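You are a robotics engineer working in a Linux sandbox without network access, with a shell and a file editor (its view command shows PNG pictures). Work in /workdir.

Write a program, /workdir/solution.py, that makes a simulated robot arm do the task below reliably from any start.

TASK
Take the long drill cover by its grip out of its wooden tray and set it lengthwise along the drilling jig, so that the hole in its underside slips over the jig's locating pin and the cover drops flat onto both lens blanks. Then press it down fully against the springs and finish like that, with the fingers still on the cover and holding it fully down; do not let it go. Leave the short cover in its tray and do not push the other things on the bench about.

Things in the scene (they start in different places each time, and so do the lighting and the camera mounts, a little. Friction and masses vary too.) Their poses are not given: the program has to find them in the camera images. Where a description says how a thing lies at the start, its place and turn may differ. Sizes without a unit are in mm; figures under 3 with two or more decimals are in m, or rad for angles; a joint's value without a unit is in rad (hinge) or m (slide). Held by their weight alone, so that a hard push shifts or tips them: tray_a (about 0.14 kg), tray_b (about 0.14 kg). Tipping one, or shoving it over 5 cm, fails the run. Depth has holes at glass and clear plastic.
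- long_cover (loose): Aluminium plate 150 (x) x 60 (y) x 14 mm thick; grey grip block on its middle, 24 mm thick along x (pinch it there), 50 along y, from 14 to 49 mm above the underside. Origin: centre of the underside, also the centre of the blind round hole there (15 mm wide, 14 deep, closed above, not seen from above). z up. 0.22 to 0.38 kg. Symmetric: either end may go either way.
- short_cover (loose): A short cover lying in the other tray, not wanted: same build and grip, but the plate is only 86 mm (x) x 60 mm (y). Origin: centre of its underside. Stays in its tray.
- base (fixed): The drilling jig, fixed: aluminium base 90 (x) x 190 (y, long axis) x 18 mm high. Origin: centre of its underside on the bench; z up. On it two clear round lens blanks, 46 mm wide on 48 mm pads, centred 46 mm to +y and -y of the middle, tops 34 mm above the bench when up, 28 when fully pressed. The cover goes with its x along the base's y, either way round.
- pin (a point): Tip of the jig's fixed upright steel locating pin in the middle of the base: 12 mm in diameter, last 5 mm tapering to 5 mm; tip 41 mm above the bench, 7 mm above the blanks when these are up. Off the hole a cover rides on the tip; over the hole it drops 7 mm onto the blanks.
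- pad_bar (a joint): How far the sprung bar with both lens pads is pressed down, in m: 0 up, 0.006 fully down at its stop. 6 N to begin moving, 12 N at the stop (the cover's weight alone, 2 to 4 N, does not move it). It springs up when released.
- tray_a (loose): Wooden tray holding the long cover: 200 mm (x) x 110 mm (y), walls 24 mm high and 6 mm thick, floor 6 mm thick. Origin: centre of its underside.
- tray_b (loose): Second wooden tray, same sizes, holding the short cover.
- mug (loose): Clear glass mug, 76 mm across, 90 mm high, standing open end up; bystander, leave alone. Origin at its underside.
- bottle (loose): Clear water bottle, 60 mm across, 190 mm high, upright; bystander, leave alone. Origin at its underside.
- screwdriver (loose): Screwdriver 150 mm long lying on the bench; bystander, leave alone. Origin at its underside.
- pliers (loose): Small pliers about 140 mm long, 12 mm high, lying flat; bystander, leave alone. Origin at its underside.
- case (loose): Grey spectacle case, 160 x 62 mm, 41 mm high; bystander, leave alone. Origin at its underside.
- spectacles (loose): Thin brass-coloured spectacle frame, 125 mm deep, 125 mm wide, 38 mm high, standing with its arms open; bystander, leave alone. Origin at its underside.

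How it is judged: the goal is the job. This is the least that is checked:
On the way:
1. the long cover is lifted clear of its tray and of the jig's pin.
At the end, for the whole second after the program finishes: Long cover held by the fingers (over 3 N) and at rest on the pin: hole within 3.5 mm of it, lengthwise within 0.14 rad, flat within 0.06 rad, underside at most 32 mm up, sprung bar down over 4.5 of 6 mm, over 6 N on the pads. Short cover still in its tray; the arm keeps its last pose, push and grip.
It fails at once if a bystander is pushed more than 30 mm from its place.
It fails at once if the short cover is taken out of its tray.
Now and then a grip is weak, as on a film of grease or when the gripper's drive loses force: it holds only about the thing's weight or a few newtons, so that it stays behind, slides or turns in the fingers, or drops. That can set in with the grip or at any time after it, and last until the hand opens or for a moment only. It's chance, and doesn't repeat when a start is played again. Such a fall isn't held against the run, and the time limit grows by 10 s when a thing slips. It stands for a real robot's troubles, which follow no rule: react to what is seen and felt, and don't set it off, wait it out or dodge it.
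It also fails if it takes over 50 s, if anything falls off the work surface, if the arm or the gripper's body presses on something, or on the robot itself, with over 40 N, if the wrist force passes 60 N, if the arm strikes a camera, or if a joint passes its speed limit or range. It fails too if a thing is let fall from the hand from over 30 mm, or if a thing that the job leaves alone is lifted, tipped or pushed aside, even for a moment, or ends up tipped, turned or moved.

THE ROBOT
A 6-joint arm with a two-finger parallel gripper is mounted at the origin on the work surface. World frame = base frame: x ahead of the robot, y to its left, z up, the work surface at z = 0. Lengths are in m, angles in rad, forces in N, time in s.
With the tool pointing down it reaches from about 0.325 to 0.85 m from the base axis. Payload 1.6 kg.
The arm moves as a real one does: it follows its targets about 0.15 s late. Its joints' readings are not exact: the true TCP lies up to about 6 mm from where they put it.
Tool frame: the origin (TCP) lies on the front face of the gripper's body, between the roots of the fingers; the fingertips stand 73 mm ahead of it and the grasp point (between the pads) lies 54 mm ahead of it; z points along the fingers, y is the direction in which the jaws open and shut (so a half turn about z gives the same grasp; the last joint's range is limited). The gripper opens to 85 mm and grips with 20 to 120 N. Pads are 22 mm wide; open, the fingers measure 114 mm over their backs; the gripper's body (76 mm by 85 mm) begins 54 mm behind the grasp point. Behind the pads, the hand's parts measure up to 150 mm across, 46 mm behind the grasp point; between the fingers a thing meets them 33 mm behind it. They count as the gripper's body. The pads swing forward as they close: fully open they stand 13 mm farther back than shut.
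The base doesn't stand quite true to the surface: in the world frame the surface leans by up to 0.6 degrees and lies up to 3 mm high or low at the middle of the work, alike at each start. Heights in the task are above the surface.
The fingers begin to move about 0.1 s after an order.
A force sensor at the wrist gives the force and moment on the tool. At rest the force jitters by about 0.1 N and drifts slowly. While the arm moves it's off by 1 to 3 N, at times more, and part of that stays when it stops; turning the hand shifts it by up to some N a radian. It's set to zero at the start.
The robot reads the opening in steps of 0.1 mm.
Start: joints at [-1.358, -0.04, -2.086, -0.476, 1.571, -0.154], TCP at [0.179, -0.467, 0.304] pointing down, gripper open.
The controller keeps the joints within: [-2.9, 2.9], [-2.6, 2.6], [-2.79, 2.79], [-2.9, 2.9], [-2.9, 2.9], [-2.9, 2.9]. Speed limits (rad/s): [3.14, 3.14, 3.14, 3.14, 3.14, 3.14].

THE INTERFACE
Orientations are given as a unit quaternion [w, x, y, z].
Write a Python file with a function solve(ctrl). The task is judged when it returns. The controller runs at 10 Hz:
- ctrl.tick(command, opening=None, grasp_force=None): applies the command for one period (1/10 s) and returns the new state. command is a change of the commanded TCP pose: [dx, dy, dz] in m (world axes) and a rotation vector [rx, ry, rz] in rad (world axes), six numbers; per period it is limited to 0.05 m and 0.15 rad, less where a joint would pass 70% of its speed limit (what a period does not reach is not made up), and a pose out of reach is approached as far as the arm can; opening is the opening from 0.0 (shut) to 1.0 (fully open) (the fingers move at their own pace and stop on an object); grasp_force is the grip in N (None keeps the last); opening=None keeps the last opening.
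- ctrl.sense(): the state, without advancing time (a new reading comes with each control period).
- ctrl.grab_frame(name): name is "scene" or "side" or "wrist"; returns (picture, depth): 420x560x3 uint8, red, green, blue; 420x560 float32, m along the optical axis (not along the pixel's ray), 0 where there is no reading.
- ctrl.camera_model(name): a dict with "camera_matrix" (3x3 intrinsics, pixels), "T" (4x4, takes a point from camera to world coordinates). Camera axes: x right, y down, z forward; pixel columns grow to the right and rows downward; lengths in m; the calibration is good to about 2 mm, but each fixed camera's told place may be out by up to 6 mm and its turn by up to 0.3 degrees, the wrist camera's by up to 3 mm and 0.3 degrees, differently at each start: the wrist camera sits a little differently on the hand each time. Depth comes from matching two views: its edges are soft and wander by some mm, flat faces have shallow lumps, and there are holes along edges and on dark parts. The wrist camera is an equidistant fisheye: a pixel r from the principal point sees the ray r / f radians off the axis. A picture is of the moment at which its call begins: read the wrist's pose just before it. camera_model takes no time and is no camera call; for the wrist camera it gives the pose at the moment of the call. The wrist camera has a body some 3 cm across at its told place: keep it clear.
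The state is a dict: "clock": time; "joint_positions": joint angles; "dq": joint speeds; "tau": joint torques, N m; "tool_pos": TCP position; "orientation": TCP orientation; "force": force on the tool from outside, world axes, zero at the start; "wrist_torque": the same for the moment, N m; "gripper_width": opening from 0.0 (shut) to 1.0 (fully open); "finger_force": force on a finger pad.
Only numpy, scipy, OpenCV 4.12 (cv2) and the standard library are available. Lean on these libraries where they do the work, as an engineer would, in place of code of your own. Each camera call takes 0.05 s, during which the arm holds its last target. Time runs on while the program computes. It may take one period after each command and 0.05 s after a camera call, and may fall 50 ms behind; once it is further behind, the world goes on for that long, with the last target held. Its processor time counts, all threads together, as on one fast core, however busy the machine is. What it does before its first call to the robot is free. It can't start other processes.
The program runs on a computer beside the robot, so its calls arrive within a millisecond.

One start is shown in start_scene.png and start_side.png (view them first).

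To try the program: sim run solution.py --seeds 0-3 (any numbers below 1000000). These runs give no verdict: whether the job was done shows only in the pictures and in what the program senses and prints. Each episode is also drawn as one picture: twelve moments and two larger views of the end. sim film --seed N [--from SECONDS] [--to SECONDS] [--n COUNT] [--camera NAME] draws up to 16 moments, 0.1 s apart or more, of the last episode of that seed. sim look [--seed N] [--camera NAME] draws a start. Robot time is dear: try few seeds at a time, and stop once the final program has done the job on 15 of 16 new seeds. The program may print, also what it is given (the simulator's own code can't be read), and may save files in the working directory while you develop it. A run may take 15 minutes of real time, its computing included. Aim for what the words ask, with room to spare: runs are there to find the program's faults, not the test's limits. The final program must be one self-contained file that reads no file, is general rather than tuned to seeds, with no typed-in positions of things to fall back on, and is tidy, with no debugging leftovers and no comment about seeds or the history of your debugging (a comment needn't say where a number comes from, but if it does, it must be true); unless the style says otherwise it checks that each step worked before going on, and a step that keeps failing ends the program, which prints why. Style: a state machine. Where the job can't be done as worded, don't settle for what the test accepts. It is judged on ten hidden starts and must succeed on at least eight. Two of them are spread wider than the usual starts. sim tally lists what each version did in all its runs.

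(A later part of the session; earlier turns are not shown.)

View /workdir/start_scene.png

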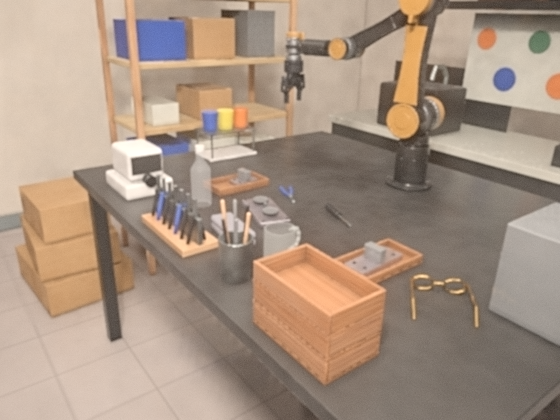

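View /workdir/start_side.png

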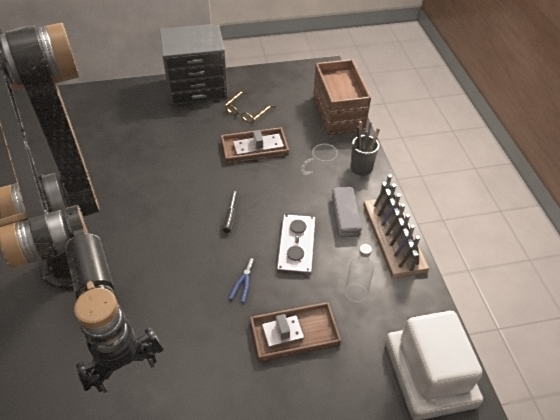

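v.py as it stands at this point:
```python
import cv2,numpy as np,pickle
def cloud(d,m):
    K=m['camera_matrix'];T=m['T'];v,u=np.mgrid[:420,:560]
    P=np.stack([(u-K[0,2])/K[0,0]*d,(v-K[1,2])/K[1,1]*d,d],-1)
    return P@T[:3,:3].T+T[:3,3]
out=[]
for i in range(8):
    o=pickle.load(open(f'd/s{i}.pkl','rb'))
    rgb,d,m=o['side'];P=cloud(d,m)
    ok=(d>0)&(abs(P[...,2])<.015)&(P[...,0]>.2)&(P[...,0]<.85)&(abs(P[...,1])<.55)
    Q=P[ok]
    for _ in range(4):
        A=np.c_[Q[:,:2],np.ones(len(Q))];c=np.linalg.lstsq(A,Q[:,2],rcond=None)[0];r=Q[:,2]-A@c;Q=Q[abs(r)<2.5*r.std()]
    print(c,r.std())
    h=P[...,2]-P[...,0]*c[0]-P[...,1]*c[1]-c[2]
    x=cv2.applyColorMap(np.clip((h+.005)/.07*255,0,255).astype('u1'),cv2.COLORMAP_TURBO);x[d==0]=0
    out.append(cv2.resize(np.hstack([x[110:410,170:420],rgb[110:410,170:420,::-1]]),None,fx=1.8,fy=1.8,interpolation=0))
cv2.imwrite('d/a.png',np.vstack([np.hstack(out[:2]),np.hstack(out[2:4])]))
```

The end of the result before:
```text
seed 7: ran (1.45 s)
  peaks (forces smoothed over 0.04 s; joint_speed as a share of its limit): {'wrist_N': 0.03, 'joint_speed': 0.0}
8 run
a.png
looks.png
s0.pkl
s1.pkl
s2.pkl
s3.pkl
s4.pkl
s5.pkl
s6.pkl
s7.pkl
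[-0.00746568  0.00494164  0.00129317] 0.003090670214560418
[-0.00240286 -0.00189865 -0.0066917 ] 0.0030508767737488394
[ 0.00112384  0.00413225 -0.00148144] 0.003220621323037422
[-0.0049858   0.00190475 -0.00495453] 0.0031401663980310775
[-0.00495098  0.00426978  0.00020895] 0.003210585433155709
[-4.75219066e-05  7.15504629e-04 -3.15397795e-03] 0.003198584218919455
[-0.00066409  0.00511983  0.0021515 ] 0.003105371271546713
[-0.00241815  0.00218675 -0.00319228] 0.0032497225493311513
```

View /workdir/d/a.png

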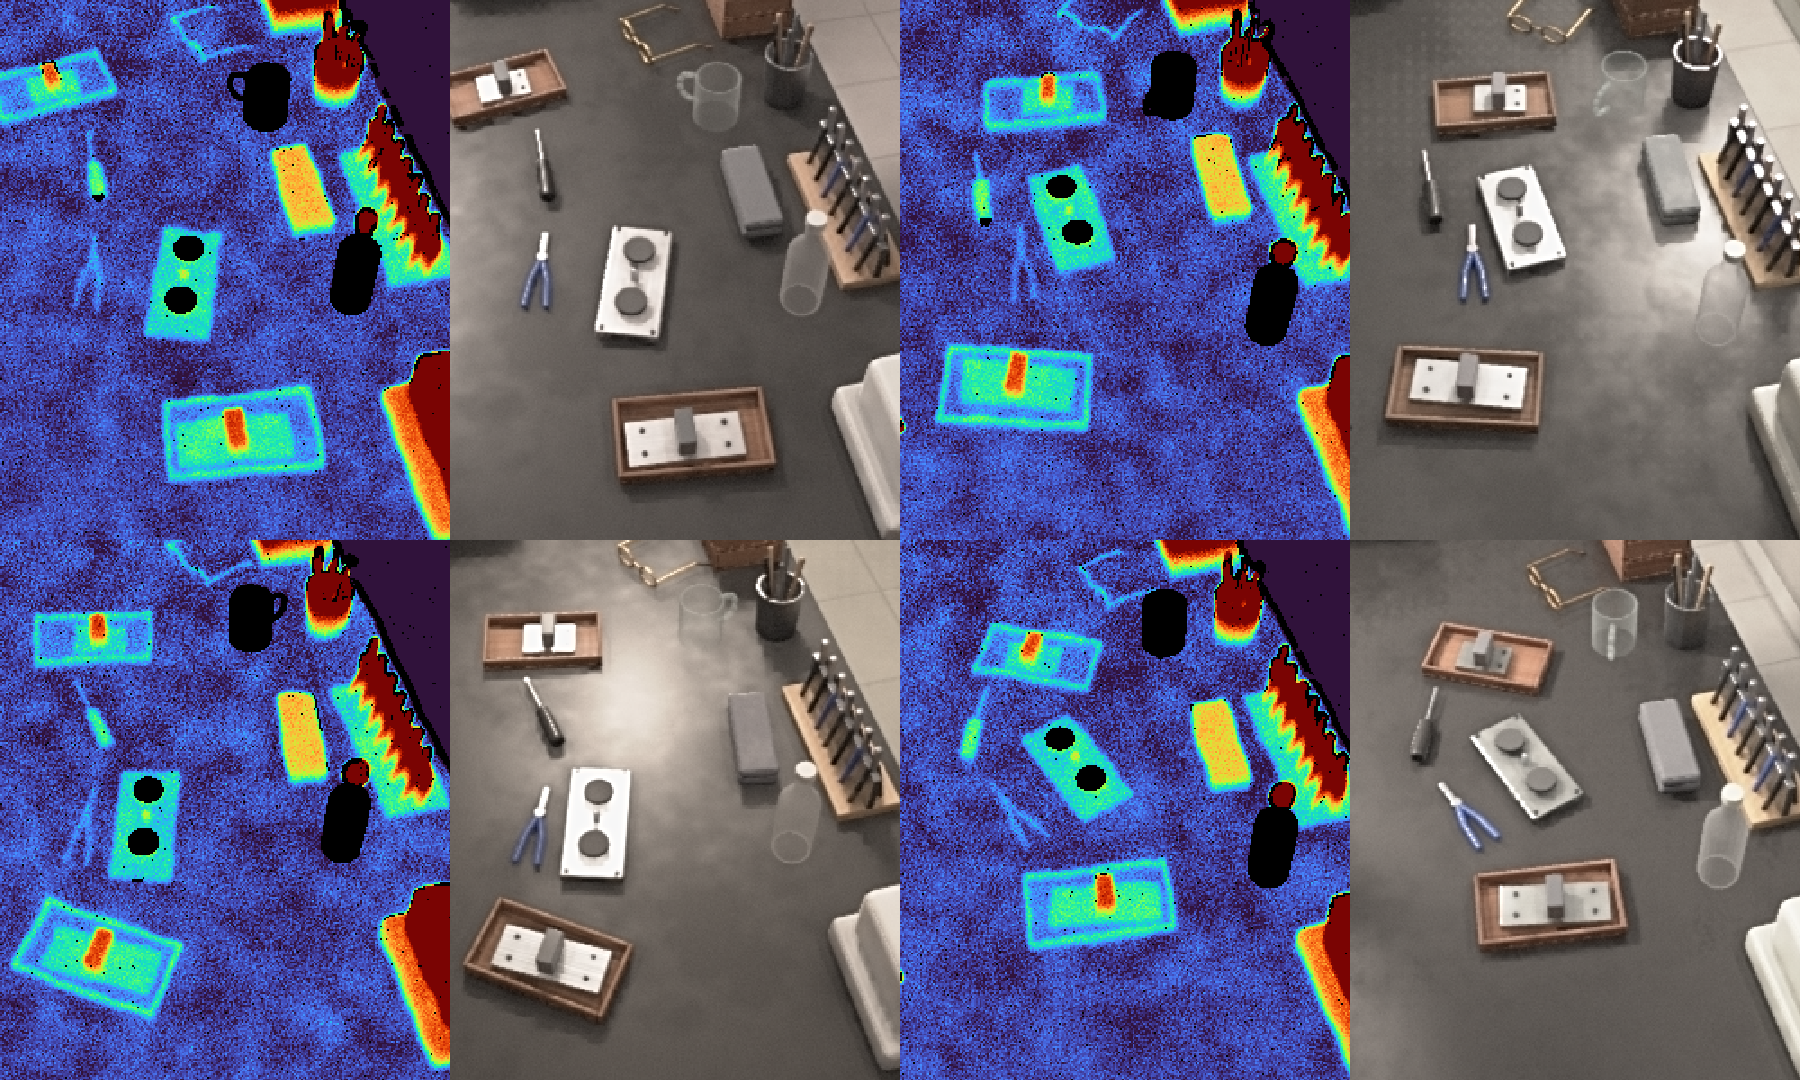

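```bash
cd /workdir; cat > lib.py <<'E'
import cv2, numpy as np
from scipy.spatial.transform import Rotation as Rot
CELL=0.004
X0,X1,Y0,Y1=0.15,0.95,-0.65,0.65
def rays(m,fish):
    K=m['camera_matrix'];v,u=np.mgrid[:420,:560]
    x=(u-K[0,2])/K[0,0];y=(v-K[1,2])/K[1,1]
    if fish:
        r=np.hypot(x,y)+1e-9;s=np.tan(r)/r;x=x*s;y=y*s
    return np.stack([x,y,np.ones_like(x)],-1)
def cloud(d,m,fish=False):
    T=m['T'];return (rays(m,fish)*d[...,None])@T[:3,:3].T+T[:3,3]
def project(P,m,fish=False):
    T=m['T'];K=m['camera_matrix'];c=(P-T[:3,3])@T[:3,:3]
    if fish:
        r=np.hypot(c[...,0],c[...,1])+1e-12;s=np.arctan2(r,c[...,2])/r
    else: s=1/c[...,2]
    return K[0,0]*c[...,0]*s+K[0,2],K[1,1]*c[...,1]*s+K[1,2]
def plane(P):
    Q=P[(abs(P[:,2])<.02)&(P[:,0]>X0)&(P[:,0]<X1)&(abs(P[:,1])<Y1)][::5]
    for _ in range(5):
        A=np.c_[Q[:,:2],np.ones(len(Q))];c=np.linalg.lstsq(A,Q[:,2],rcond=None)[0];r=Q[:,2]-A@c;Q=Q[abs(r)<2.2*r.std()]
    return c
def layer(d,m,c,H,height,tol):
    gx,gy=np.meshgrid(np.arange(X0,X1,CELL),np.arange(Y0,Y1,CELL))
    G=np.stack([gx,gy,gx*c[0]+gy*c[1]+c[2]+height],-1)
    u,v=project(G,m)
    return cv2.remap(H,u.astype('f4'),v.astype('f4'),cv2.INTER_NEAREST,borderValue=-1)
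def kernel(fn,yaw,n=28):
    y,x=np.mgrid[-n:n+1,-n:n+1]*CELL
    k=fn(x*np.cos(yaw)+y*np.sin(yaw),-x*np.sin(yaw)+y*np.cos(yaw)).astype('f4');return k/k.sum()
def match(terms):
    best=(-9,)
    for yaw in np.arange(0,np.pi,np.pi/36):
        s=sum(cv2.filter2D(mp.astype('f4'),-1,kernel(fn,yaw),borderType=cv2.BORDER_CONSTANT) for mp,fn in terms)/len(terms)
        _,v,_,(i,j)=cv2.minMaxLoc(s)
        if v>best[0]:best=(v,X0+i*CELL,Y0+j*CELL,yaw)
    return best
def coarse(d,m):
    P=cloud(d,m);c=plane(P[d>0])
    H=(P[...,2]-P[...,0]*c[0]-P[...,1]*c[1]-c[2]).astype('f4');H[d==0]=9
    H=cv2.medianBlur(H,3)
    at=lambda h,t:abs(layer(d,m,c,H,h,t)-h)<t
    jig=match([(at(.018,.007),lambda x,y:(abs(x)<.095)&(abs(y)<.045)&((abs(x)>.08)|(abs(y)>.033))),
      (layer(d,m,c,H,.031,0)>8,lambda x,y:np.hypot(abs(x)-.046,y)<.022)])
    cov=match([(at(.055,.010),lambda x,y:(abs(x)<.012)&(abs(y)<.025)),
      (at(.020,.007),lambda x,y:(abs(x)>.05)&(abs(x)<.075)&(abs(y)<.03)),
      (at(.020,.007),lambda x,y:(abs(x)>.02)&(abs(x)<.05)&(abs(y)<.03))])
    return jig,cov,c
if __name__=='__main__':
    import pickle,time
    for i in range(8):
        rgb,d,m=pickle.load(open(f'd/s{i}.pkl','rb'))['side'];t=time.process_time()
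        j,cv,c=coarse(d,m);print(np.round(j,3),np.round(cv,3),time.process_time()-t)
E
python3 lib.py
```

```text
[ 0.919  0.522 -0.134  1.222] [ 0.935  0.53  -0.402  0.   ] 0.760226143
[ 0.928  0.518 -0.006  1.658] [ 0.937  0.386 -0.278  2.793] 0.7248538510000002
[ 0.88   0.478 -0.13   1.309] [ 0.903  0.374 -0.334  2.618] 0.6746776669999996
[ 0.915  0.526 -0.014  1.92 ] [ 0.953  0.51  -0.266  2.967] 0.6401927430000001
[0.898 0.622 0.078 1.309] [ 0.942  0.534 -0.406  0.175] 0.6976935879999995
[0.93  0.55  0.074 1.484] [0.95  0.546 0.362 0.   ] 0.5955294239999995
[ 0.904  0.618 -0.026  1.396] [0.946 0.342 0.386 0.   ] 0.6689389509999994
[ 0.942  0.542 -0.03   1.396] [ 0.975  0.486 -0.41   0.   ] 0.6908371450000006
```

```bash
cd /workdir; cat lib.py | sed '/^if __name__/,$d' > exp.py; cat >> exp.py <<'E'
import pickle,time
def down(yaw): return Rot.from_euler('z',yaw)*Rot.from_euler('x',np.pi)
def rot(s): return Rot.from_quat(s['orientation'],scalar_first=True)
def solve(ctrl):
    rec={};log=[]
    s=ctrl.sense();st={'p':s['tool_pos'].copy(),'R':rot(s)}
    def tick(p,R,**k):
        s=ctrl.tick(np.r_[p-st['p'],(R*st['R'].inv()).as_rotvec()],**k);st['p']=p;st['R']=R;log.append((p,R.as_quat(),s));return s
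    def move(p,yaw,v=.25,hold=5,**k):
        p=np.array(p);p0=st['p'];R0=st['R'];w=(down(yaw)*R0.inv()).as_rotvec()
        n=int(max(np.linalg.norm(p-p0)/v,np.linalg.norm(w)/.9)*15+2)
        for i in range(1,n+1):
            t=i/n;t=t*t*(3-2*t);tick(p0+(p-p0)*t,Rot.from_rotvec(w*t)*R0,**k)
        for i in range(hold): s=tick(st['p'],st['R'])
        print(round(s['clock'],1),np.round((s['tool_pos']-p)*1e3,1),np.round((rot(s)*down(yaw).inv()).as_rotvec(),4),np.round(s['force'],1),np.round(s['joint_positions'],2),s['gripper_width']*85,s['finger_force'])
    def snap(n,cam='wrist'):
        s=ctrl.sense();m=ctrl.camera_model(cam);rgb,d=ctrl.grab_frame(cam);rec[n]=(rgb,d,m,s);return d,m
    jig,cov,c=coarse(*snap('side','side'));print(jig,cov,c)
    jy=jig[3]-np.pi/2; cy=(cov[3]+np.pi/2)%np.pi-np.pi/2-np.pi/2*(1 if cov[2]<0 else -1)
    ex=lambda y:np.array([np.cos(y),np.sin(y),0])
    J=np.array([*jig[1:3],0]);C=np.array([*cov[1:3],0])
    move(J+[0,0,.22]-.03*ex(jy),jy);snap('j1')
    move(J+[0,0,.15]-.03*ex(jy),jy);snap('j2')
    move(J+[0,0,.15],jy);snap('j3');snap('j3b')
    move(J+[0,0,.2],jy)
    move(C+[0,0,.22]-.03*ex(cy),cy);snap('c1')
    move(C+[0,0,.17]-.03*ex(cy),cy);snap('c2')
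    move(C+[0,0,.17],cy,opening=.7);snap('c3')
    move(C+[0,0,.104],cy,v=.1);snap('c4')
    move(C+[0,0,.104],cy,opening=0,grasp_force=60,hold=10);snap('c5')
    move(C+[0,0,.16],cy,v=.1);snap('h1')
    move(J+[0,0,.16],jy);snap('h2');snap('side2','side')
    rec['log']=log
    pickle.dump(rec,open('d/e%d.pkl'%time.time_ns(),'wb'))
E
sim run exp.py --seeds 1-1; mv d/e1*.pkl d/x1.pkl
cat > v.py <<'E'
import cv2,numpy as np,pickle,sys
from lib import *
o=pickle.load(open(sys.argv[1],'rb'));out=[]
for n in sys.argv[2:]:
    rgb,d,m,s=o[n];P=cloud(d,m,True)
    x=cv2.applyColorMap(np.clip((P[...,2]+.01)/.13*255,0,255).astype('u1'),cv2.COLORMAP_TURBO);x[d==0]=0
    out.append(np.vstack([rgb[...,::-1],x]))
cv2.imwrite('d/a.png',np.vstack([np.hstack(out[:3]),np.hstack(out[3:])]))
E
python3 v.py d/x1.pkl j1 j2 c2 c4 h1 h2
```

View /workdir/d/a.png

```text
seed 1: ran (23.66 s, 0.71 s of it while the program computed)
  peaks (forces smoothed over 0.04 s; joint_speed as a share of its limit): {'wrist_N': 7.57, 'joint_speed': 0.22}
  printed:
    (0.8868032693862915, 0.526, -0.018000000000000016, np.float64(1.9198621771937625)) (0.9548398852348328, 0.51, -0.27, np.float64(2.96705972839036)) [-0.00510897  0.00142821 -0.00516807]
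    4.7 [ 0.3 -1.   2.6] [ 0.0022 -0.0062 -0.0001] [ 0.7  6.6 -0.2] [-0.21  0.11 -2.22 -0.77  1.57 -0.56] 85.03583138173302 0.0
    5.8 [ 0.5 -1.3  2.9] [ 0.0006 -0.0066 -0.0003] [0.8 6.5 0.2] [-0.21  0.3  -2.29 -1.03  1.57 -0.56] 85.03583138173302 0.0
    6.7 [ 0.3 -0.1  2.5] [ 0.0034 -0.0064  0.0014] [1.  6.7 0.1] [-0.18  0.36 -2.2  -0.99  1.58 -0.53] 85.03583138173302 0.0
    7.8 [ 0.2 -0.9  2.3] [ 0.0013 -0.0054  0.0003] [1.1 6.5 0.2] [-0.18  0.23 -2.16 -0.82  1.57 -0.53] 85.03583138173302 0.0
    11.9 [ 0.3 -0.9  2.6] [-0.0064  0.0011 -0.0002] [-2.1 -0.8  0.1] [-0.57  0.28 -2.01 -0.72  1.56  1.17] 85.03583138173302 0.0
    12.8 [ 0.4 -1.3  2.9] [-0.0069  0.0008 -0.0005] [-2.4 -0.5  0.4] [-0.57  0.39 -2.05 -0.87  1.56  1.17] 85.03583138173302 0.0
    13.7 [ 0.  -1.4  2.5] [-0.0071  0.0016 -0.0009] [-2.  -0.6  0.2] [-0.62  0.4  -2.02 -0.86  1.56  1.13] 59.48805620608899 0.0
    15.3 [ 0.4 -1.   2.7] [-0.0066  0.001  -0.0001] [-2.3 -0.8  0.1] [-0.62  0.57 -2.05 -1.05  1.56  1.13] 59.48805620608899 0.0
    16.6 [ 0.5 -0.9  2.8] [-0.0062 -0.0001  0.0026] [-1.  -1.6  4.4] [-0.62  0.57 -2.05 -1.05  1.57  1.12] 22.709133489461355 63.80624771118164
    18.1 [ 0.4 -0.8  2.5] [-0.0063  0.0015  0.0003] [-2.2 -0.4 -3.4] [-0.62  0.43 -2.03 -0.89  1.56  1.13] 22.709133489461355 62.87169814109802
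    22.3 [ 0.4 -1.   2.9] [ 0.0022 -0.007  -0.    ] [ 1.   6.7 -3.4] [-0.18  0.33 -2.2  -0.96  1.57 -0.53] 22.709133489461355 62.95805096626282
seed 1 drawn, picture: /workdir/pics/film_10_1.png
1 run
```

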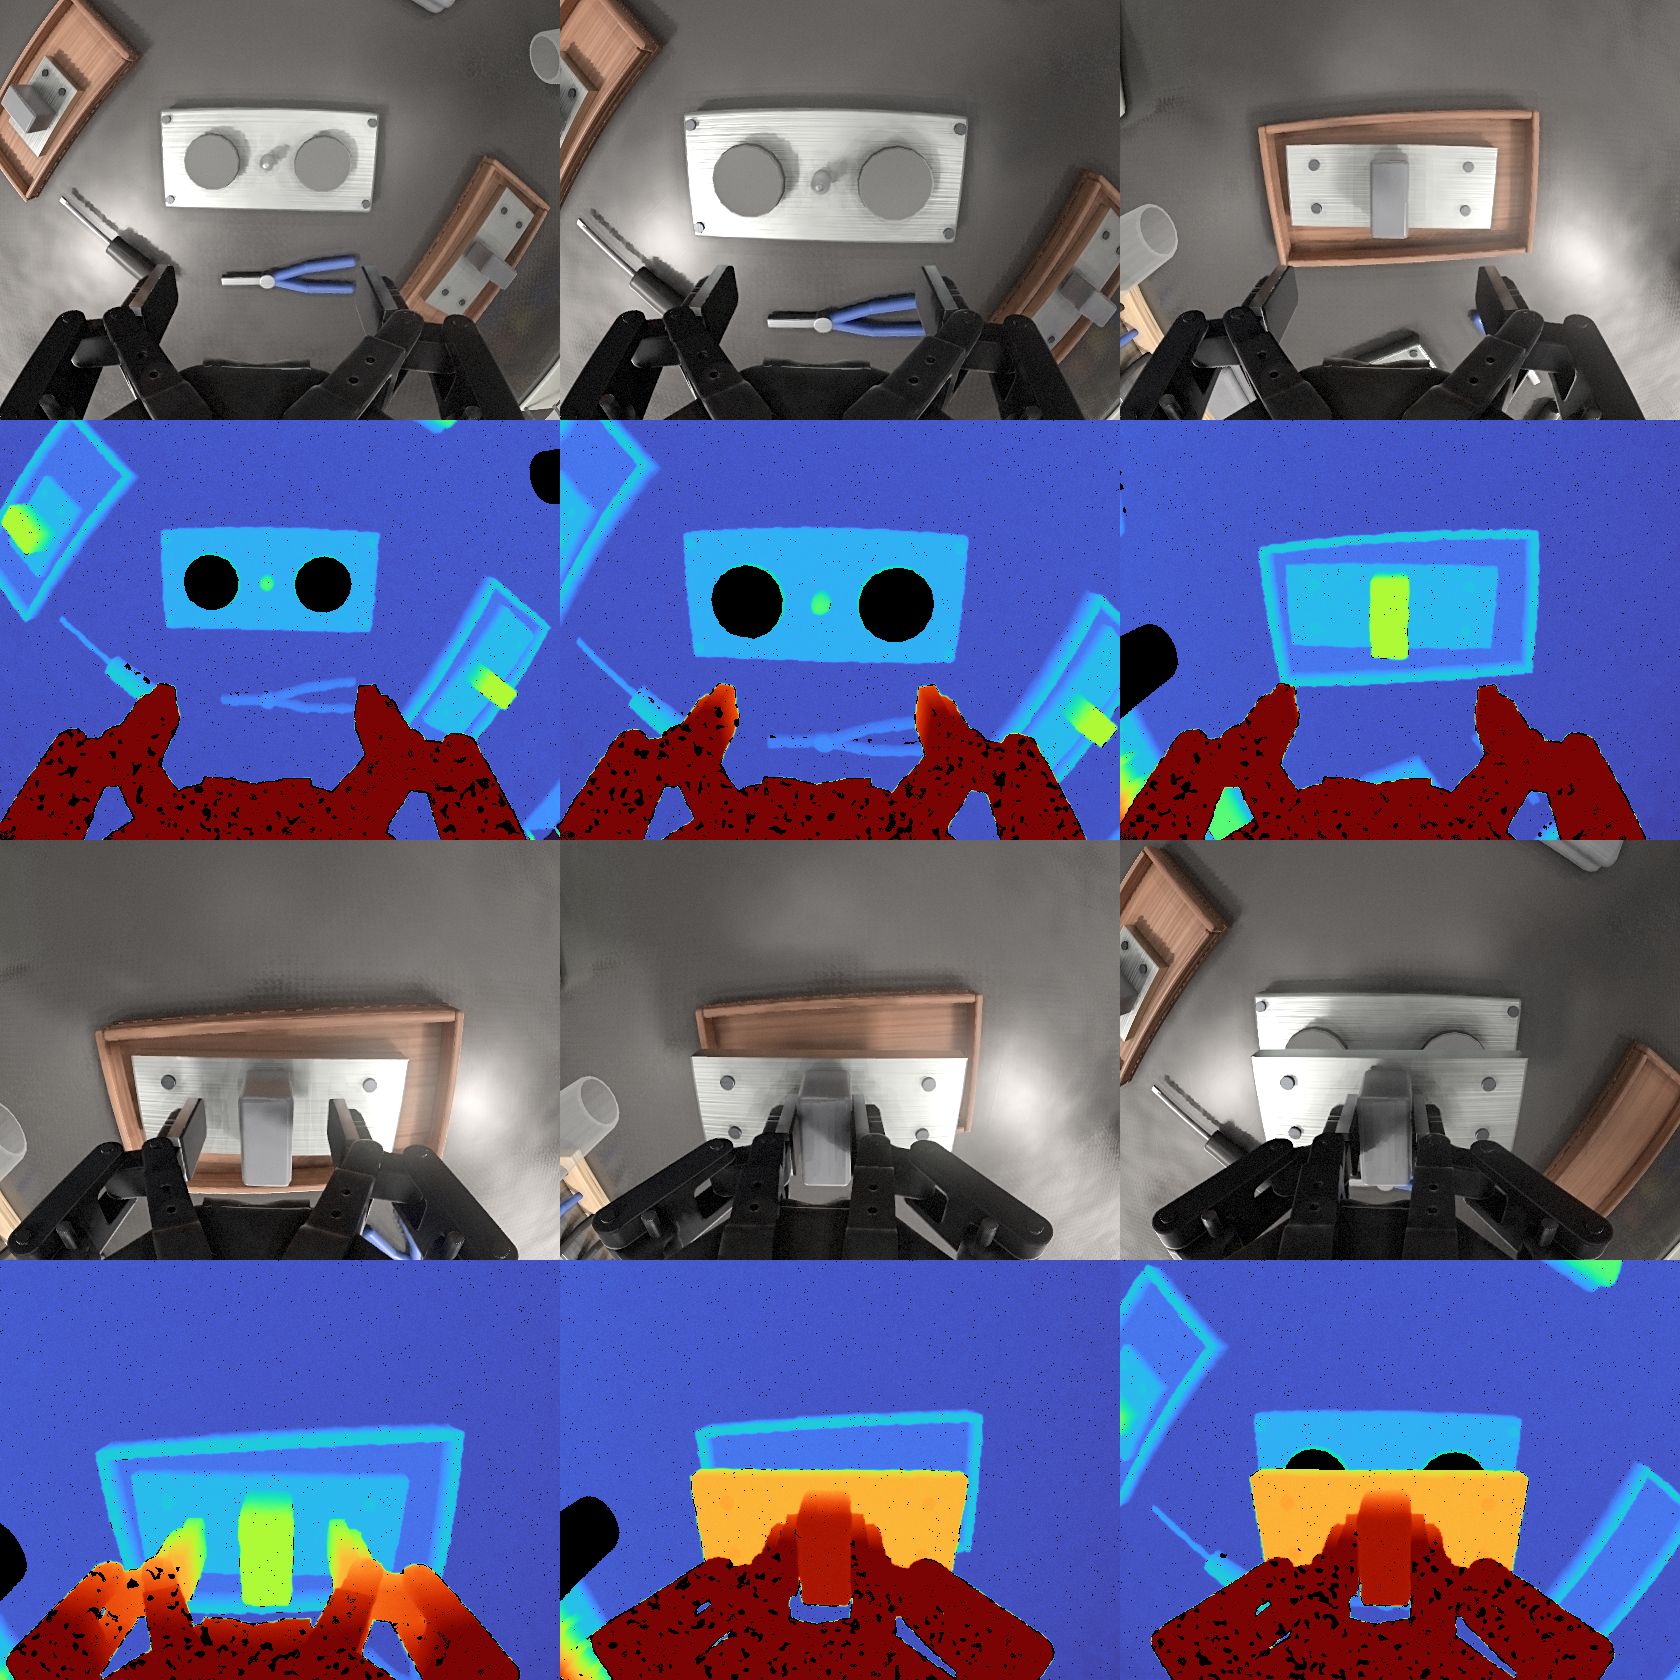

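```bash
cd /workdir; cat > v2.py <<'E'
import cv2,numpy as np,pickle,sys
from lib import *
o=pickle.load(open('d/x1.pkl','rb'));out=[]
for n,z in [('j2',.013),('c2',.015),('c4',.015),('h1',.071),('h2',.071),('j3',.013)]:
    rgb,d,m,s=o[n];P=cloud(d,m,True)
    R=Rot.from_quat(s['orientation'],scalar_first=True).as_matrix();p=s['tool_pos']
    print(n,'cam in tool',np.round(R.T@(m['T'][:3,3]-p)*1e3,1))
    Q=P[(d>0)&(abs(P[...,2]-z)<.008)&(np.hypot(P[...,0]-p[0],P[...,1]-p[1])<.11)]
    zz=np.median(Q[:,2]);Q=Q[abs(Q[:,2]-zz)<.003]
    for _ in range(5):
        A=np.c_[Q[:,:2]-p[:2],np.ones(len(Q))];c=np.linalg.lstsq(A,Q[:,2],rcond=None)[0];r=Q[:,2]-A@c;Q=Q[abs(r)<2.5*r.std()]
    print(c,r.std(),p)
    H=(P[...,2]-(P[...,:2]-p[:2])@c[:2]-c[2]).astype('f4');H[d==0]=1
    a,b=np.mgrid[.09:-.05:-.00025,-.11:.11:.00025]
    G=p+a[...,None]*R[:,0]+b[...,None]*R[:,1];G[...,2]=(G[...,:2]-p[:2])@c[:2]+c[2]
    u,v=project(G,m,True);u=u.astype('f4');v=v.astype('f4')
    im=cv2.remap(rgb[...,::-1].copy(),u,v,1);h=cv2.remap(H,u,v,1)
    for t,col in((-.002,(0,0,255)),(-.007,(0,255,0)),(.004,(255,0,0))):
        k=(h>t).astype('u1');im[(k-cv2.erode(k,np.ones((3,3))))>0]=col
    out.append(im)
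cv2.imwrite('d/a.png',np.vstack([np.hstack(out[i:i+2]) for i in (0,2,4)]))
E
python3 v2.py
```

View /workdir/d/a.png

```text
j2 cam in tool [ 77.1   5.4 -70.3]
[ 0.00056116 -0.00052244  0.02028782] 0.0004436977562430714 [ 0.49827761 -0.02957073  0.15286079]
c2 cam in tool [ 77.1   5.4 -70.3]
[-0.00010312  0.00113937  0.01499243] 0.0017499212217178873 [ 0.51558885 -0.24171175  0.17289932]
c4 cam in tool [ 77.1   5.4 -70.3]
[0.00017314 0.00041552 0.01766339] 0.0017611117661596536 [ 0.5103697  -0.27097194  0.10668581]
h1 cam in tool [ 77.1   5.4 -70.3]
[ 0.00283125 -0.00075462  0.07799717] 0.0005009292545678898 [ 0.51035249 -0.27075445  0.16245428]
h2 cam in tool [ 77.1   5.4 -70.3]
[-0.00085642  0.0019686   0.07833788] 0.00041314935946120296 [ 0.5263781  -0.01896324  0.16291527]
j3 cam in tool [ 77.1   5.4 -70.3]
[ 0.00055097 -0.00044385  0.02031475] 0.0004334565864350691 [ 0.52628912 -0.01806282  0.15254121]
```

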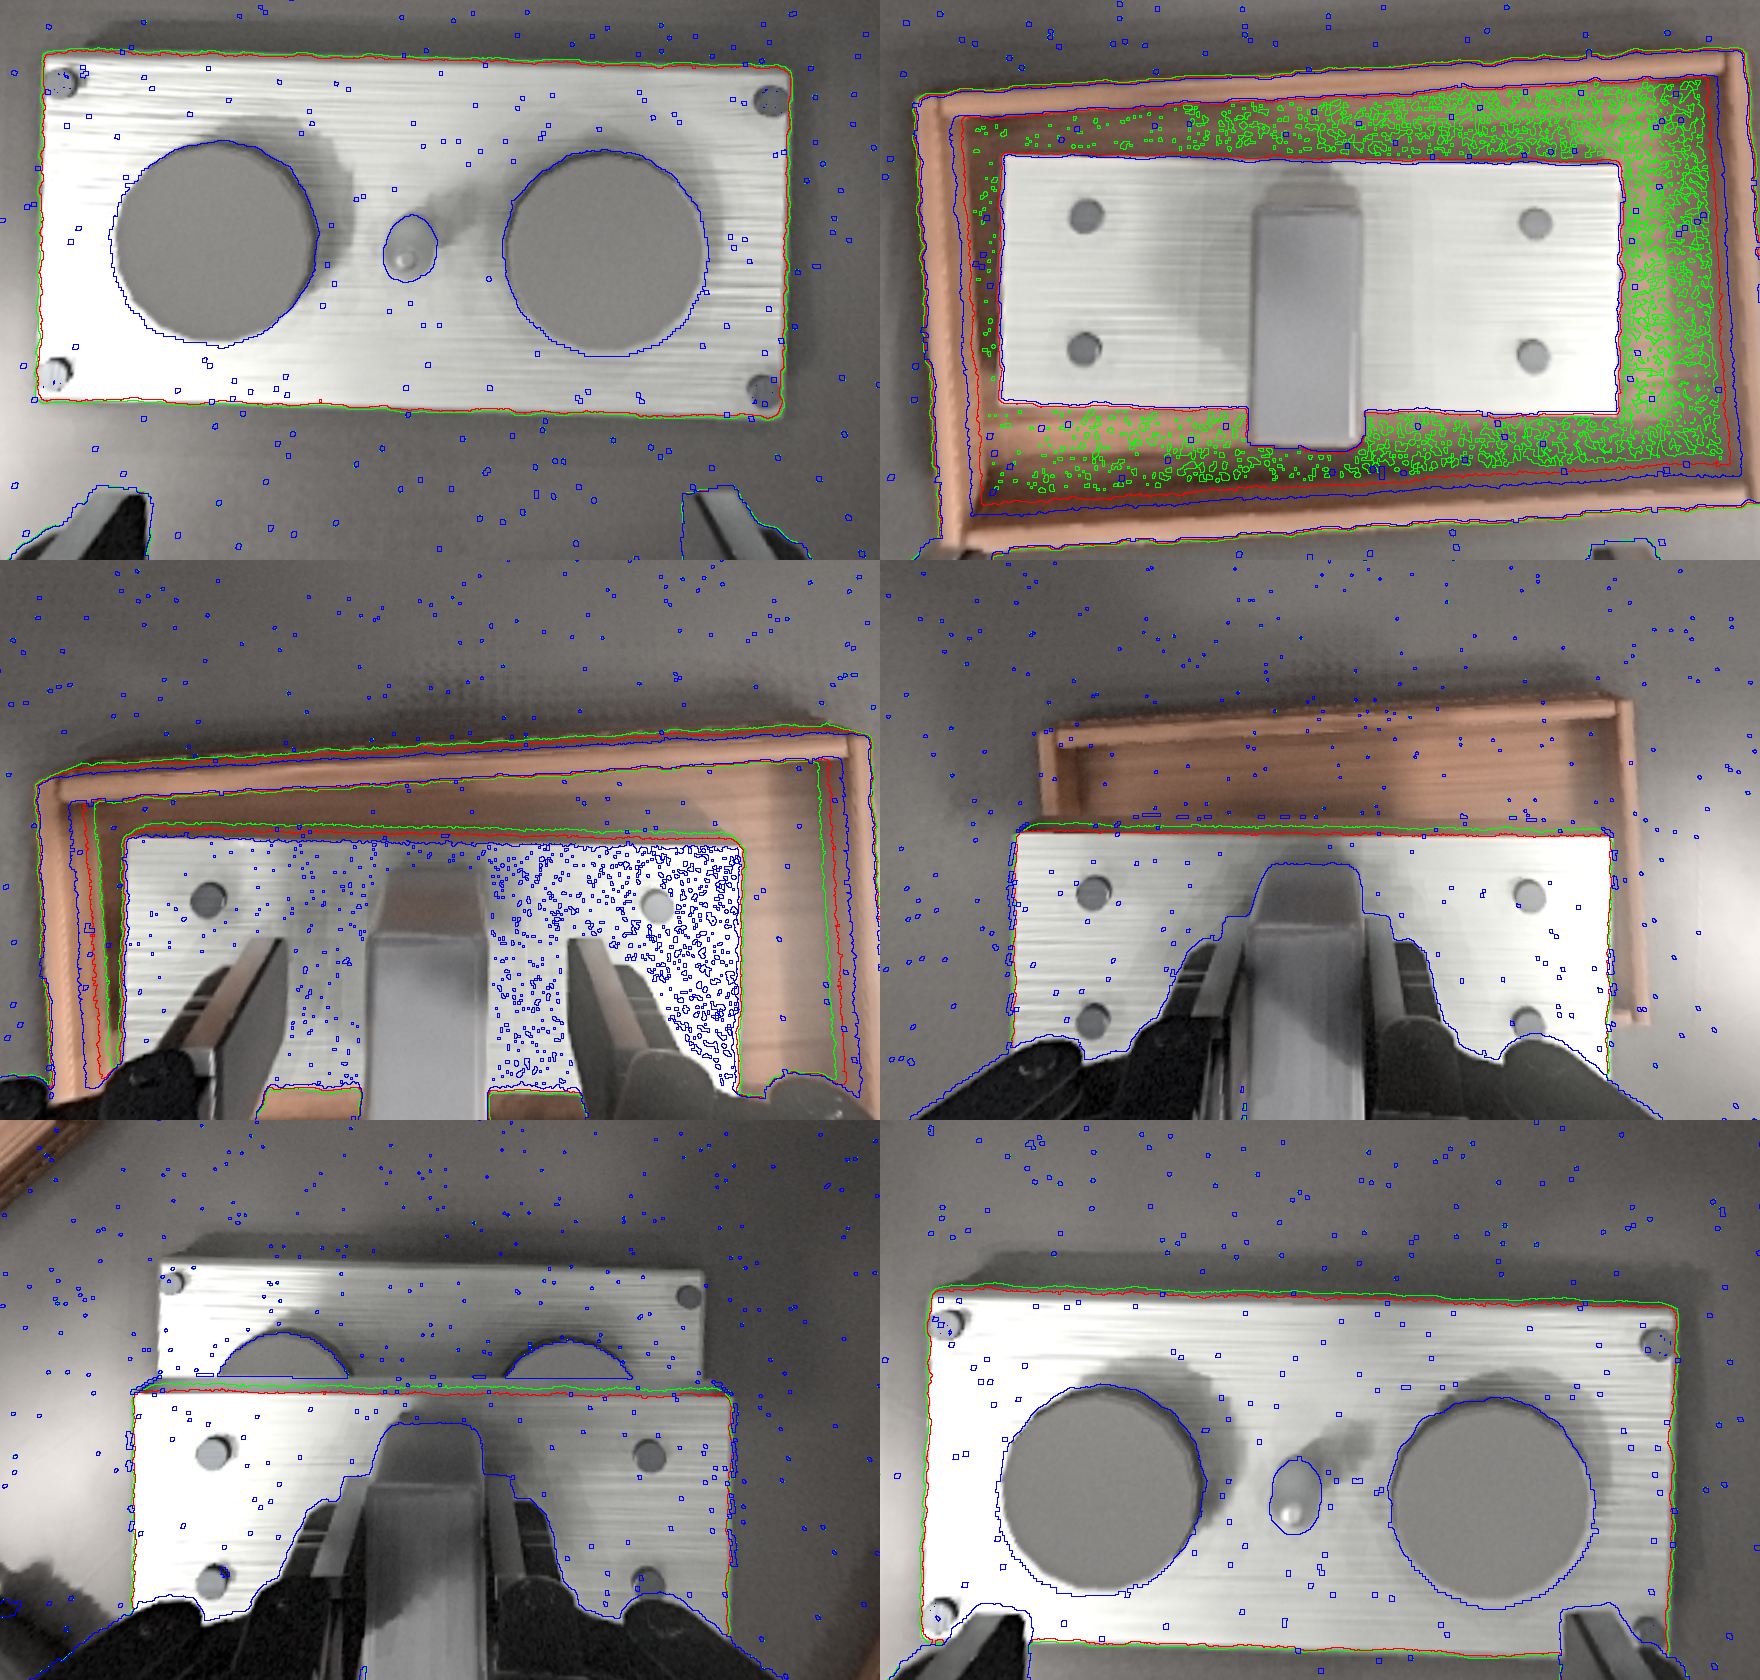

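```bash
cd /workdir; python3 - <<'E'
import pickle,numpy as np
np.set_printoptions(suppress=True,linewidth=200)
L=pickle.load(open('d/x1.pkl','rb'))['log']
for p,q,s in L:
    if 12.7<s['clock']<22.5: print(round(s['clock'],2),np.round(p*1e3,1),np.round((s['tool_pos']-p)*1e3,1),np.round(s['force'],1),np.round(s['wrist_torque'],2),round(s['gripper_width']*85,1),round(s['finger_force'],1))
E
```

```text
12.71 [ 515.2 -240.5  170. ] [ 0.5 -1.3  3. ] [-2.3 -0.6  0.7] [-0.    0.01 -0.03] 85.0 0.0
12.81 [ 515.2 -240.5  170. ] [ 0.4 -1.3  2.9] [-2.4 -0.5  0.4] [-0.    0.01 -0.03] 85.0 0.0
12.96 [ 513.9 -248.1  170. ] [1.7 6.4 2.6] [-2.1 -0.5  0.8] [-0.01  0.01 -0.02] 85.0 0.0
13.06 [ 511.4 -262.3  170. ] [ 3.3 16.9  1.8] [-2.3  0.4 -0. ] [ 0.05 -0.01 -0.02] 72.8 0.0
13.16 [ 510. -270.  170.] [ 2.8 13.1  2.1] [-2.7 -0.6  0.3] [-0.    0.01 -0.03] 60.0 0.0
13.26 [ 510. -270.  170.] [0.2 2.1 2.4] [-1.7 -0.6 -0. ] [-0.01 -0.   -0.02] 59.5 0.0
13.36 [ 510. -270.  170.] [-0.4 -1.1  2.4] [-2.  -0.9  0.2] [-0.01  0.01 -0.01] 59.5 0.0
13.46 [ 510. -270.  170.] [-0.2 -1.4  2.5] [-2.  -0.7  0.3] [ 0.    0.02 -0.02] 59.5 0.0
13.56 [ 510. -270.  170.] [-0.1 -1.4  2.5] [-2.  -0.6  0.4] [ 0.    0.01 -0.02] 59.5 0.0
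13.66 [ 510. -270.  170.] [ 0.  -1.4  2.5] [-2.  -0.6  0.2] [-0.    0.01 -0.03] 59.5 0.0
13.81 [ 510.  -270.   168.5] [ 0.  -1.3  3.9] [-1.9 -0.8  0.2] [-0.    0.   -0.04] 59.5 0.0
13.91 [ 510.  -270.   164.2] [ 0.2 -1.4  7. ] [-2.2 -0.7  0.1] [ 0.01  0.01 -0.03] 59.5 0.0
14.01 [ 510. -270.  158.] [ 0.9 -1.8 10.9] [-1.8 -1.1  0.6] [-0.01 -0.02 -0.02] 59.5 0.0
14.11 [ 510.  -270.   150.2] [ 0.8 -1.6 13. ] [-2.  -1.   0.5] [ 0.01  0.01 -0.02] 59.5 0.0
14.21 [ 510.  -270.   141.5] [ 0.6 -1.3 14.2] [-2.1 -0.8  0.8] [ 0.02  0.01 -0.02] 59.5 0.0
14.31 [ 510.  -270.   132.5] [ 0.5 -1.2 14.7] [-2.3 -1.   0.2] [-0.   -0.01 -0.03] 59.5 0.0
14.41 [ 510.  -270.   123.8] [ 0.4 -1.1 14.6] [-2.3 -0.3  0.4] [ 0.01  0.02 -0.02] 59.5 0.0
14.51 [ 510. -270.  116.] [ 0.4 -1.  13.6] [-2.3 -0.2 -0.5] [-0.    0.02 -0.03] 59.5 0.0
14.61 [ 510.  -270.   109.8] [ 0.3 -0.9 11.9] [-1.9 -0.5  0. ] [-0.01  0.02 -0.02] 59.5 0.0
14.71 [ 510.  -270.   105.5] [ 0.3 -0.9  9.4] [-2.1 -0.5  0.1] [ 0.    0.01 -0.03] 59.5 0.0
14.81 [ 510. -270.  104.] [ 0.3 -0.9  6.1] [-2.1 -0.8 -0.3] [ 0.01 -0.01 -0.03] 59.5 0.0
14.91 [ 510. -270.  104.] [ 0.3 -0.9  3.6] [-2.4 -0.6  0.1] [ 0.01  0.03 -0.03] 59.5 0.0
15.01 [ 510. -270.  104.] [ 0.3 -1.   2.9] [-2.3 -0.9  0.2] [ 0.    0.01 -0.03] 59.5 0.0
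15.11 [ 510. -270.  104.] [ 0.4 -1.   2.7] [-2.3 -0.9  0.1] [ 0.01  0.01 -0.04] 59.5 0.0
15.21 [ 510. -270.  104.] [ 0.4 -1.   2.7] [-2.4 -0.9  0.2] [ 0.02  0.01 -0.03] 59.5 0.0
15.31 [ 510. -270.  104.] [ 0.4 -1.   2.7] [-2.3 -0.8  0.1] [-0.    0.02 -0.03] 59.5 0.0
15.46 [ 510. -270.  104.] [ 0.4 -1.   2.6] [-2.3 -0.9  0.2] [-0.    0.02 -0.02] 59.5 0.0
15.56 [ 510. -270.  104.] [ 0.3 -0.9  2.6] [-2.3 -0.9  0.1] [ 0.01  0.01 -0.03] 46.4 0.0
15.66 [ 510. -270.  104.] [ 0.3 -0.9  2.6] [-2.3 -0.8  0. ] [ 0.01  0.   -0.02] 31.3 0.0
15.76 [ 510. -270.  104.] [ 0.5 -0.9  2.8] [-2.  -0.3  3. ] [-0.03  0.02 -0.06] 22.7 63.6
15.86 [ 510. -270.  104.] [ 0.6 -0.9  2.8] [-1.6 -1.1  1.6] [-0.1  -0.16 -0.01] 22.7 63.5
15.96 [ 510. -270.  104.] [ 0.5 -0.9  2.8] [-1.7 -1.2  1.7] [-0.11 -0.14 -0.04] 22.7 63.5
16.06 [ 510. -270.  104.] [ 0.6 -0.9  2.8] [-1.6 -1.2  1.6] [-0.12 -0.14 -0.03] 22.7 63.5
16.16 [ 510. -270.  104.] [ 0.5 -0.9  2.8] [-1.6 -1.2  1.6] [-0.09 -0.16 -0.04] 22.7 63.5
16.26 [ 510. -270.  104.] [ 0.6 -0.9  2.8] [-1.3 -1.4  2.3] [-0.15 -0.22 -0.02] 22.7 63.5
16.36 [ 510. -270.  104.] [ 0.6 -0.9  2.8] [-1.1 -1.5  3. ] [-0.16 -0.25 -0.02] 22.7 63.6
16.46 [ 510. -270.  104.] [ 0.6 -0.9  2.8] [-1.1 -1.6  3.8] [-0.18 -0.25 -0.03] 22.7 63.7
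16.56 [ 510. -270.  104.] [ 0.5 -0.9  2.8] [-1.  -1.6  4.4] [-0.2  -0.27 -0.03] 22.7 63.8
16.71 [ 510.  -270.   105.6] [ 0.5 -0.9  1.2] [-0.5 -1.9  6.5] [-0.27 -0.39 -0.03] 22.7 64.1
16.81 [ 510.  -270.   109.8] [ 0.2 -0.6 -3. ] [-1.4 -1.5  2.4] [-0.29 -0.43 -0.04] 22.7 63.7
16.91 [ 510.  -270.   116.1] [-0.6  0.1 -7.9] [-2.2 -0.7 -4.6] [ 0.    0.04 -0.02] 22.7 62.9
17.01 [ 510.  -270.   123.7] [-0.9 -0.2 -9.9] [-2.2 -1.2 -3.5] [-0.06  0.02 -0.03] 22.7 62.9
17.11 [ 510. -270.  132.] [ -1.   -0.  -10.7] [-2.4 -0.5 -3.8] [-0.01  0.02 -0.03] 22.7 62.9
17.21 [ 510.  -270.   140.3] [ -0.4  -0.4 -10.1] [-2.4 -0.3 -4. ] [-0.02 -0.01 -0.02] 22.7 62.9
17.31 [ 510.  -270.   147.9] [-0.1 -0.6 -8.9] [-1.7 -1.  -4.1] [-0.02 -0.   -0.02] 22.7 62.9
17.41 [ 510.  -270.   154.2] [ 0.1 -0.8 -7.1] [-2.5 -1.2 -3.5] [-0.02  0.01 -0.03] 22.7 62.9
17.51 [ 510.  -270.   158.4] [ 0.3 -0.8 -4.5] [-2.  -1.  -3.6] [-0.    0.01 -0.02] 22.7 62.9
17.61 [ 510. -270.  160.] [ 0.3 -0.9 -1.1] [-2.6 -0.6 -3. ] [-0.03  0.02 -0.03] 22.7 62.9
17.71 [ 510. -270.  160.] [ 0.4 -0.8  1.5] [-2.1 -0.3 -3.5] [-0.02 -0.   -0.04] 22.7 62.9
17.81 [ 510. -270.  160.] [ 0.3 -0.7  2.2] [-2.2 -0.4 -3.3] [-0.01  0.01 -0.03] 22.7 62.9
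17.91 [ 510. -270.  160.] [ 0.3 -0.7  2.3] [-2.1 -0.4 -3.4] [-0.02  0.   -0.04] 22.7 62.9
18.01 [ 510. -270.  160.] [ 0.3 -0.7  2.4] [-2.2 -0.4 -3.4] [-0.02 -0.   -0.03] 22.7 62.9
18.11 [ 510. -270.  160.] [ 0.4 -0.8  2.5] [-2.2 -0.4 -3.4] [-0.03  0.02 -0.03] 22.7 62.9
18.26 [ 510.  -269.4  160. ] [ 0.3 -1.3  2.5] [-2.  -0.5 -3.4] [-0.02  0.   -0.03] 22.7 62.9
18.36 [ 510.1 -267.8  160. ] [ 0.3 -3.   2.8] [-2.2 -0.6 -3.3] [-0.02  0.01 -0.03] 22.7 62.9
18.46 [ 510.3 -265.   160. ] [ 0.6 -4.8  3.3] [-2.2 -1.3 -3.1] [-0.05 -0.01 -0.03] 22.7 62.9
18.56 [ 510.5 -261.4  160. ] [ 0.4 -6.   3.2] [-2.3 -1.2 -3.4] [-0.02  0.02 -0.01] 22.7 62.9
18.66 [ 510.8 -256.8  160. ] [ 0.2 -7.1  2.9] [-1.8 -1.2 -3.4] [-0.04  0.01 -0.02] 22.7 62.9
18.76 [ 511.2 -251.3  160. ] [ 0.  -8.1  2.8] [-1.7 -0.8 -3. ] [-0.02  0.01 -0.02] 22.7 62.9
18.86 [ 511.6 -245.1  160. ] [-0.1 -9.2  2.7] [-1.7 -0.6 -2.9] [-0.03 -0.01 -0.02] 22.7 62.9
18.96 [ 512.  -238.2  160. ] [ -0.1 -10.2   2.7] [-1.2 -0.8 -3.5] [-0.03  0.   -0.01] 22.7 62.9
19.06 [ 512.5 -230.6  160. ] [ -0.2 -11.2   2.8] [-1.5 -1.  -3.8] [-0.04 -0.01 -0.01] 22.7 62.9
19.16 [ 513.  -222.5  160. ] [ -0.2 -12.    2.8] [-1.6 -1.3 -3.7] [-0.02 -0.02 -0.  ] 22.7 62.9
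19.26 [ 513.6 -213.8  160. ] [ -0.3 -12.8   2.8] [ 0.  -1.1 -3.7] [-0.03  0.   -0.01] 22.7 62.9
19.36 [ 514.1 -204.7  160. ] [ -0.3 -13.5   2.8] [-0.  -0.4 -3.8] [-0.02 -0.01  0.  ] 22.7 62.9
19.46 [ 514.8 -195.1  160. ] [ -0.3 -14.1   2.8] [ 0.4 -0.5 -3.2] [-0.01 -0.02  0.01] 22.7 62.9
19.56 [ 515.4 -185.3  160. ] [ -0.4 -14.6   2.8] [ 0.5  0.  -3.7] [-0.01 -0.02  0.01] 22.7 62.9
19.66 [ 516.  -175.2  160. ] [ -0.4 -15.    2.8] [-0.5  0.2 -3.1] [-0.03 -0.01  0.01] 22.7 62.9
19.76 [ 516.7 -164.9  160. ] [ -0.4 -15.3   2.8] [ 1.4  0.4 -3. ] [-0.   -0.03  0.01] 22.7 62.9
19.86 [ 517.3 -154.5  160. ] [ -0.4 -15.5   2.8] [ 1.   0.8 -3.8] [ 0.01 -0.01  0.02] 22.7 62.9
19.96 [ 518. -144.  160.] [ -0.4 -15.6   2.8] [ 1.2  1.7 -3.2] [-0.01 -0.02  0.03] 22.7 62.9
20.06 [ 518.7 -133.5  160. ] [ -0.4 -15.7   2.8] [ 0.2  2.1 -3.1] [ 0.02 -0.03  0.03] 22.7 62.9
20.16 [ 519.3 -123.1  160. ] [ -0.4 -15.6   2.8] [ 1.2  2.7 -2.7] [-0.   -0.02  0.05] 22.7 62.9
20.26 [ 520.  -112.8  160. ] [ -0.4 -15.4   2.8] [ 2.4  3.1 -3.4] [ 0.02 -0.03  0.06] 22.7 62.9
20.36 [ 520.6 -102.7  160. ] [ -0.3 -15.1   2.8] [ 1.6  3.1 -3.2] [ 0.01 -0.03  0.06] 22.7 63.0
20.46 [521.2 -92.9 160. ] [ -0.3 -14.6   2.9] [ 2.7  3.3 -4.4] [ 0.03 -0.03  0.05] 22.7 63.0
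20.56 [521.9 -83.3 160. ] [ -0.2 -13.8   2.9] [ 1.8  3.5 -3.4] [ 0.01 -0.04  0.06] 22.7 63.0
20.66 [522.4 -74.2 160. ] [ -0.  -12.7   2.9] [ 1.5  3.8 -3.6] [ 0.02 -0.03  0.08] 22.7 63.0
20.76 [523.  -65.5 160. ] [  0.1 -11.7   2.9] [ 1.8  4.3 -3.7] [ 0.05 -0.05  0.07] 22.7 62.9
20.86 [523.5 -57.4 160. ] [  0.1 -11.    2.9] [ 1.6  4.4 -3.5] [ 0.03 -0.02  0.1 ] 22.7 63.0
20.96 [524.  -49.8 160. ] [  0.1 -10.2   2.9] [ 1.6  5.  -3.7] [ 0.02 -0.03  0.09] 22.7 63.0
21.06 [524.4 -42.9 160. ] [ 0.1 -9.4  2.9] [ 1.4  5.1 -3.2] [ 0.03 -0.03  0.08] 22.7 63.0
21.16 [524.8 -36.7 160. ] [ 0.2 -8.4  2.9] [ 2.   6.1 -3.8] [ 0.06 -0.02  0.1 ] 22.7 63.0
21.26 [525.2 -31.2 160. ] [ 0.2 -7.4  2.9] [ 1.1  6.5 -3.7] [ 0.06 -0.04  0.11] 22.7 63.0
21.36 [525.5 -26.6 160. ] [ 0.3 -6.2  2.9] [ 1.2  5.9 -3.5] [ 0.04 -0.02  0.11] 22.7 63.0
21.46 [525.7 -23.  160. ] [ 0.3 -5.   2.9] [ 1.   6.7 -3. ] [ 0.05 -0.04  0.11] 22.7 63.0
21.56 [525.9 -20.2 160. ] [ 0.4 -3.9  2.9] [ 1.2  6.2 -3.3] [ 0.06 -0.04  0.11] 22.7 63.0
21.66 [526.  -18.6 160. ] [ 0.4 -2.9  2.9] [ 1.1  6.7 -3.1] [ 0.07 -0.03  0.1 ] 22.7 63.0
21.76 [526. -18. 160.] [ 0.4 -1.8  2.9] [ 1.2  6.7 -3.2] [ 0.06 -0.03  0.12] 22.7 63.0
21.86 [526. -18. 160.] [ 0.4 -1.1  2.9] [ 1.   6.9 -3. ] [ 0.06 -0.03  0.11] 22.7 63.0
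21.96 [526. -18. 160.] [ 0.4 -0.9  2.9] [ 0.9  6.6 -3.3] [ 0.02 -0.04  0.1 ] 22.7 63.0
22.06 [526. -18. 160.] [ 0.4 -0.9  2.9] [ 0.9  6.6 -3.4] [ 0.05 -0.03  0.11] 22.7 63.0
22.16 [526. -18. 160.] [ 0.4 -1.   2.9] [ 1.   6.6 -3.3] [ 0.05 -0.03  0.12] 22.7 63.0
22.26 [526. -18. 160.] [ 0.4 -1.   2.9] [ 1.   6.7 -3.4] [ 0.05 -0.03  0.11] 22.7 63.0
```

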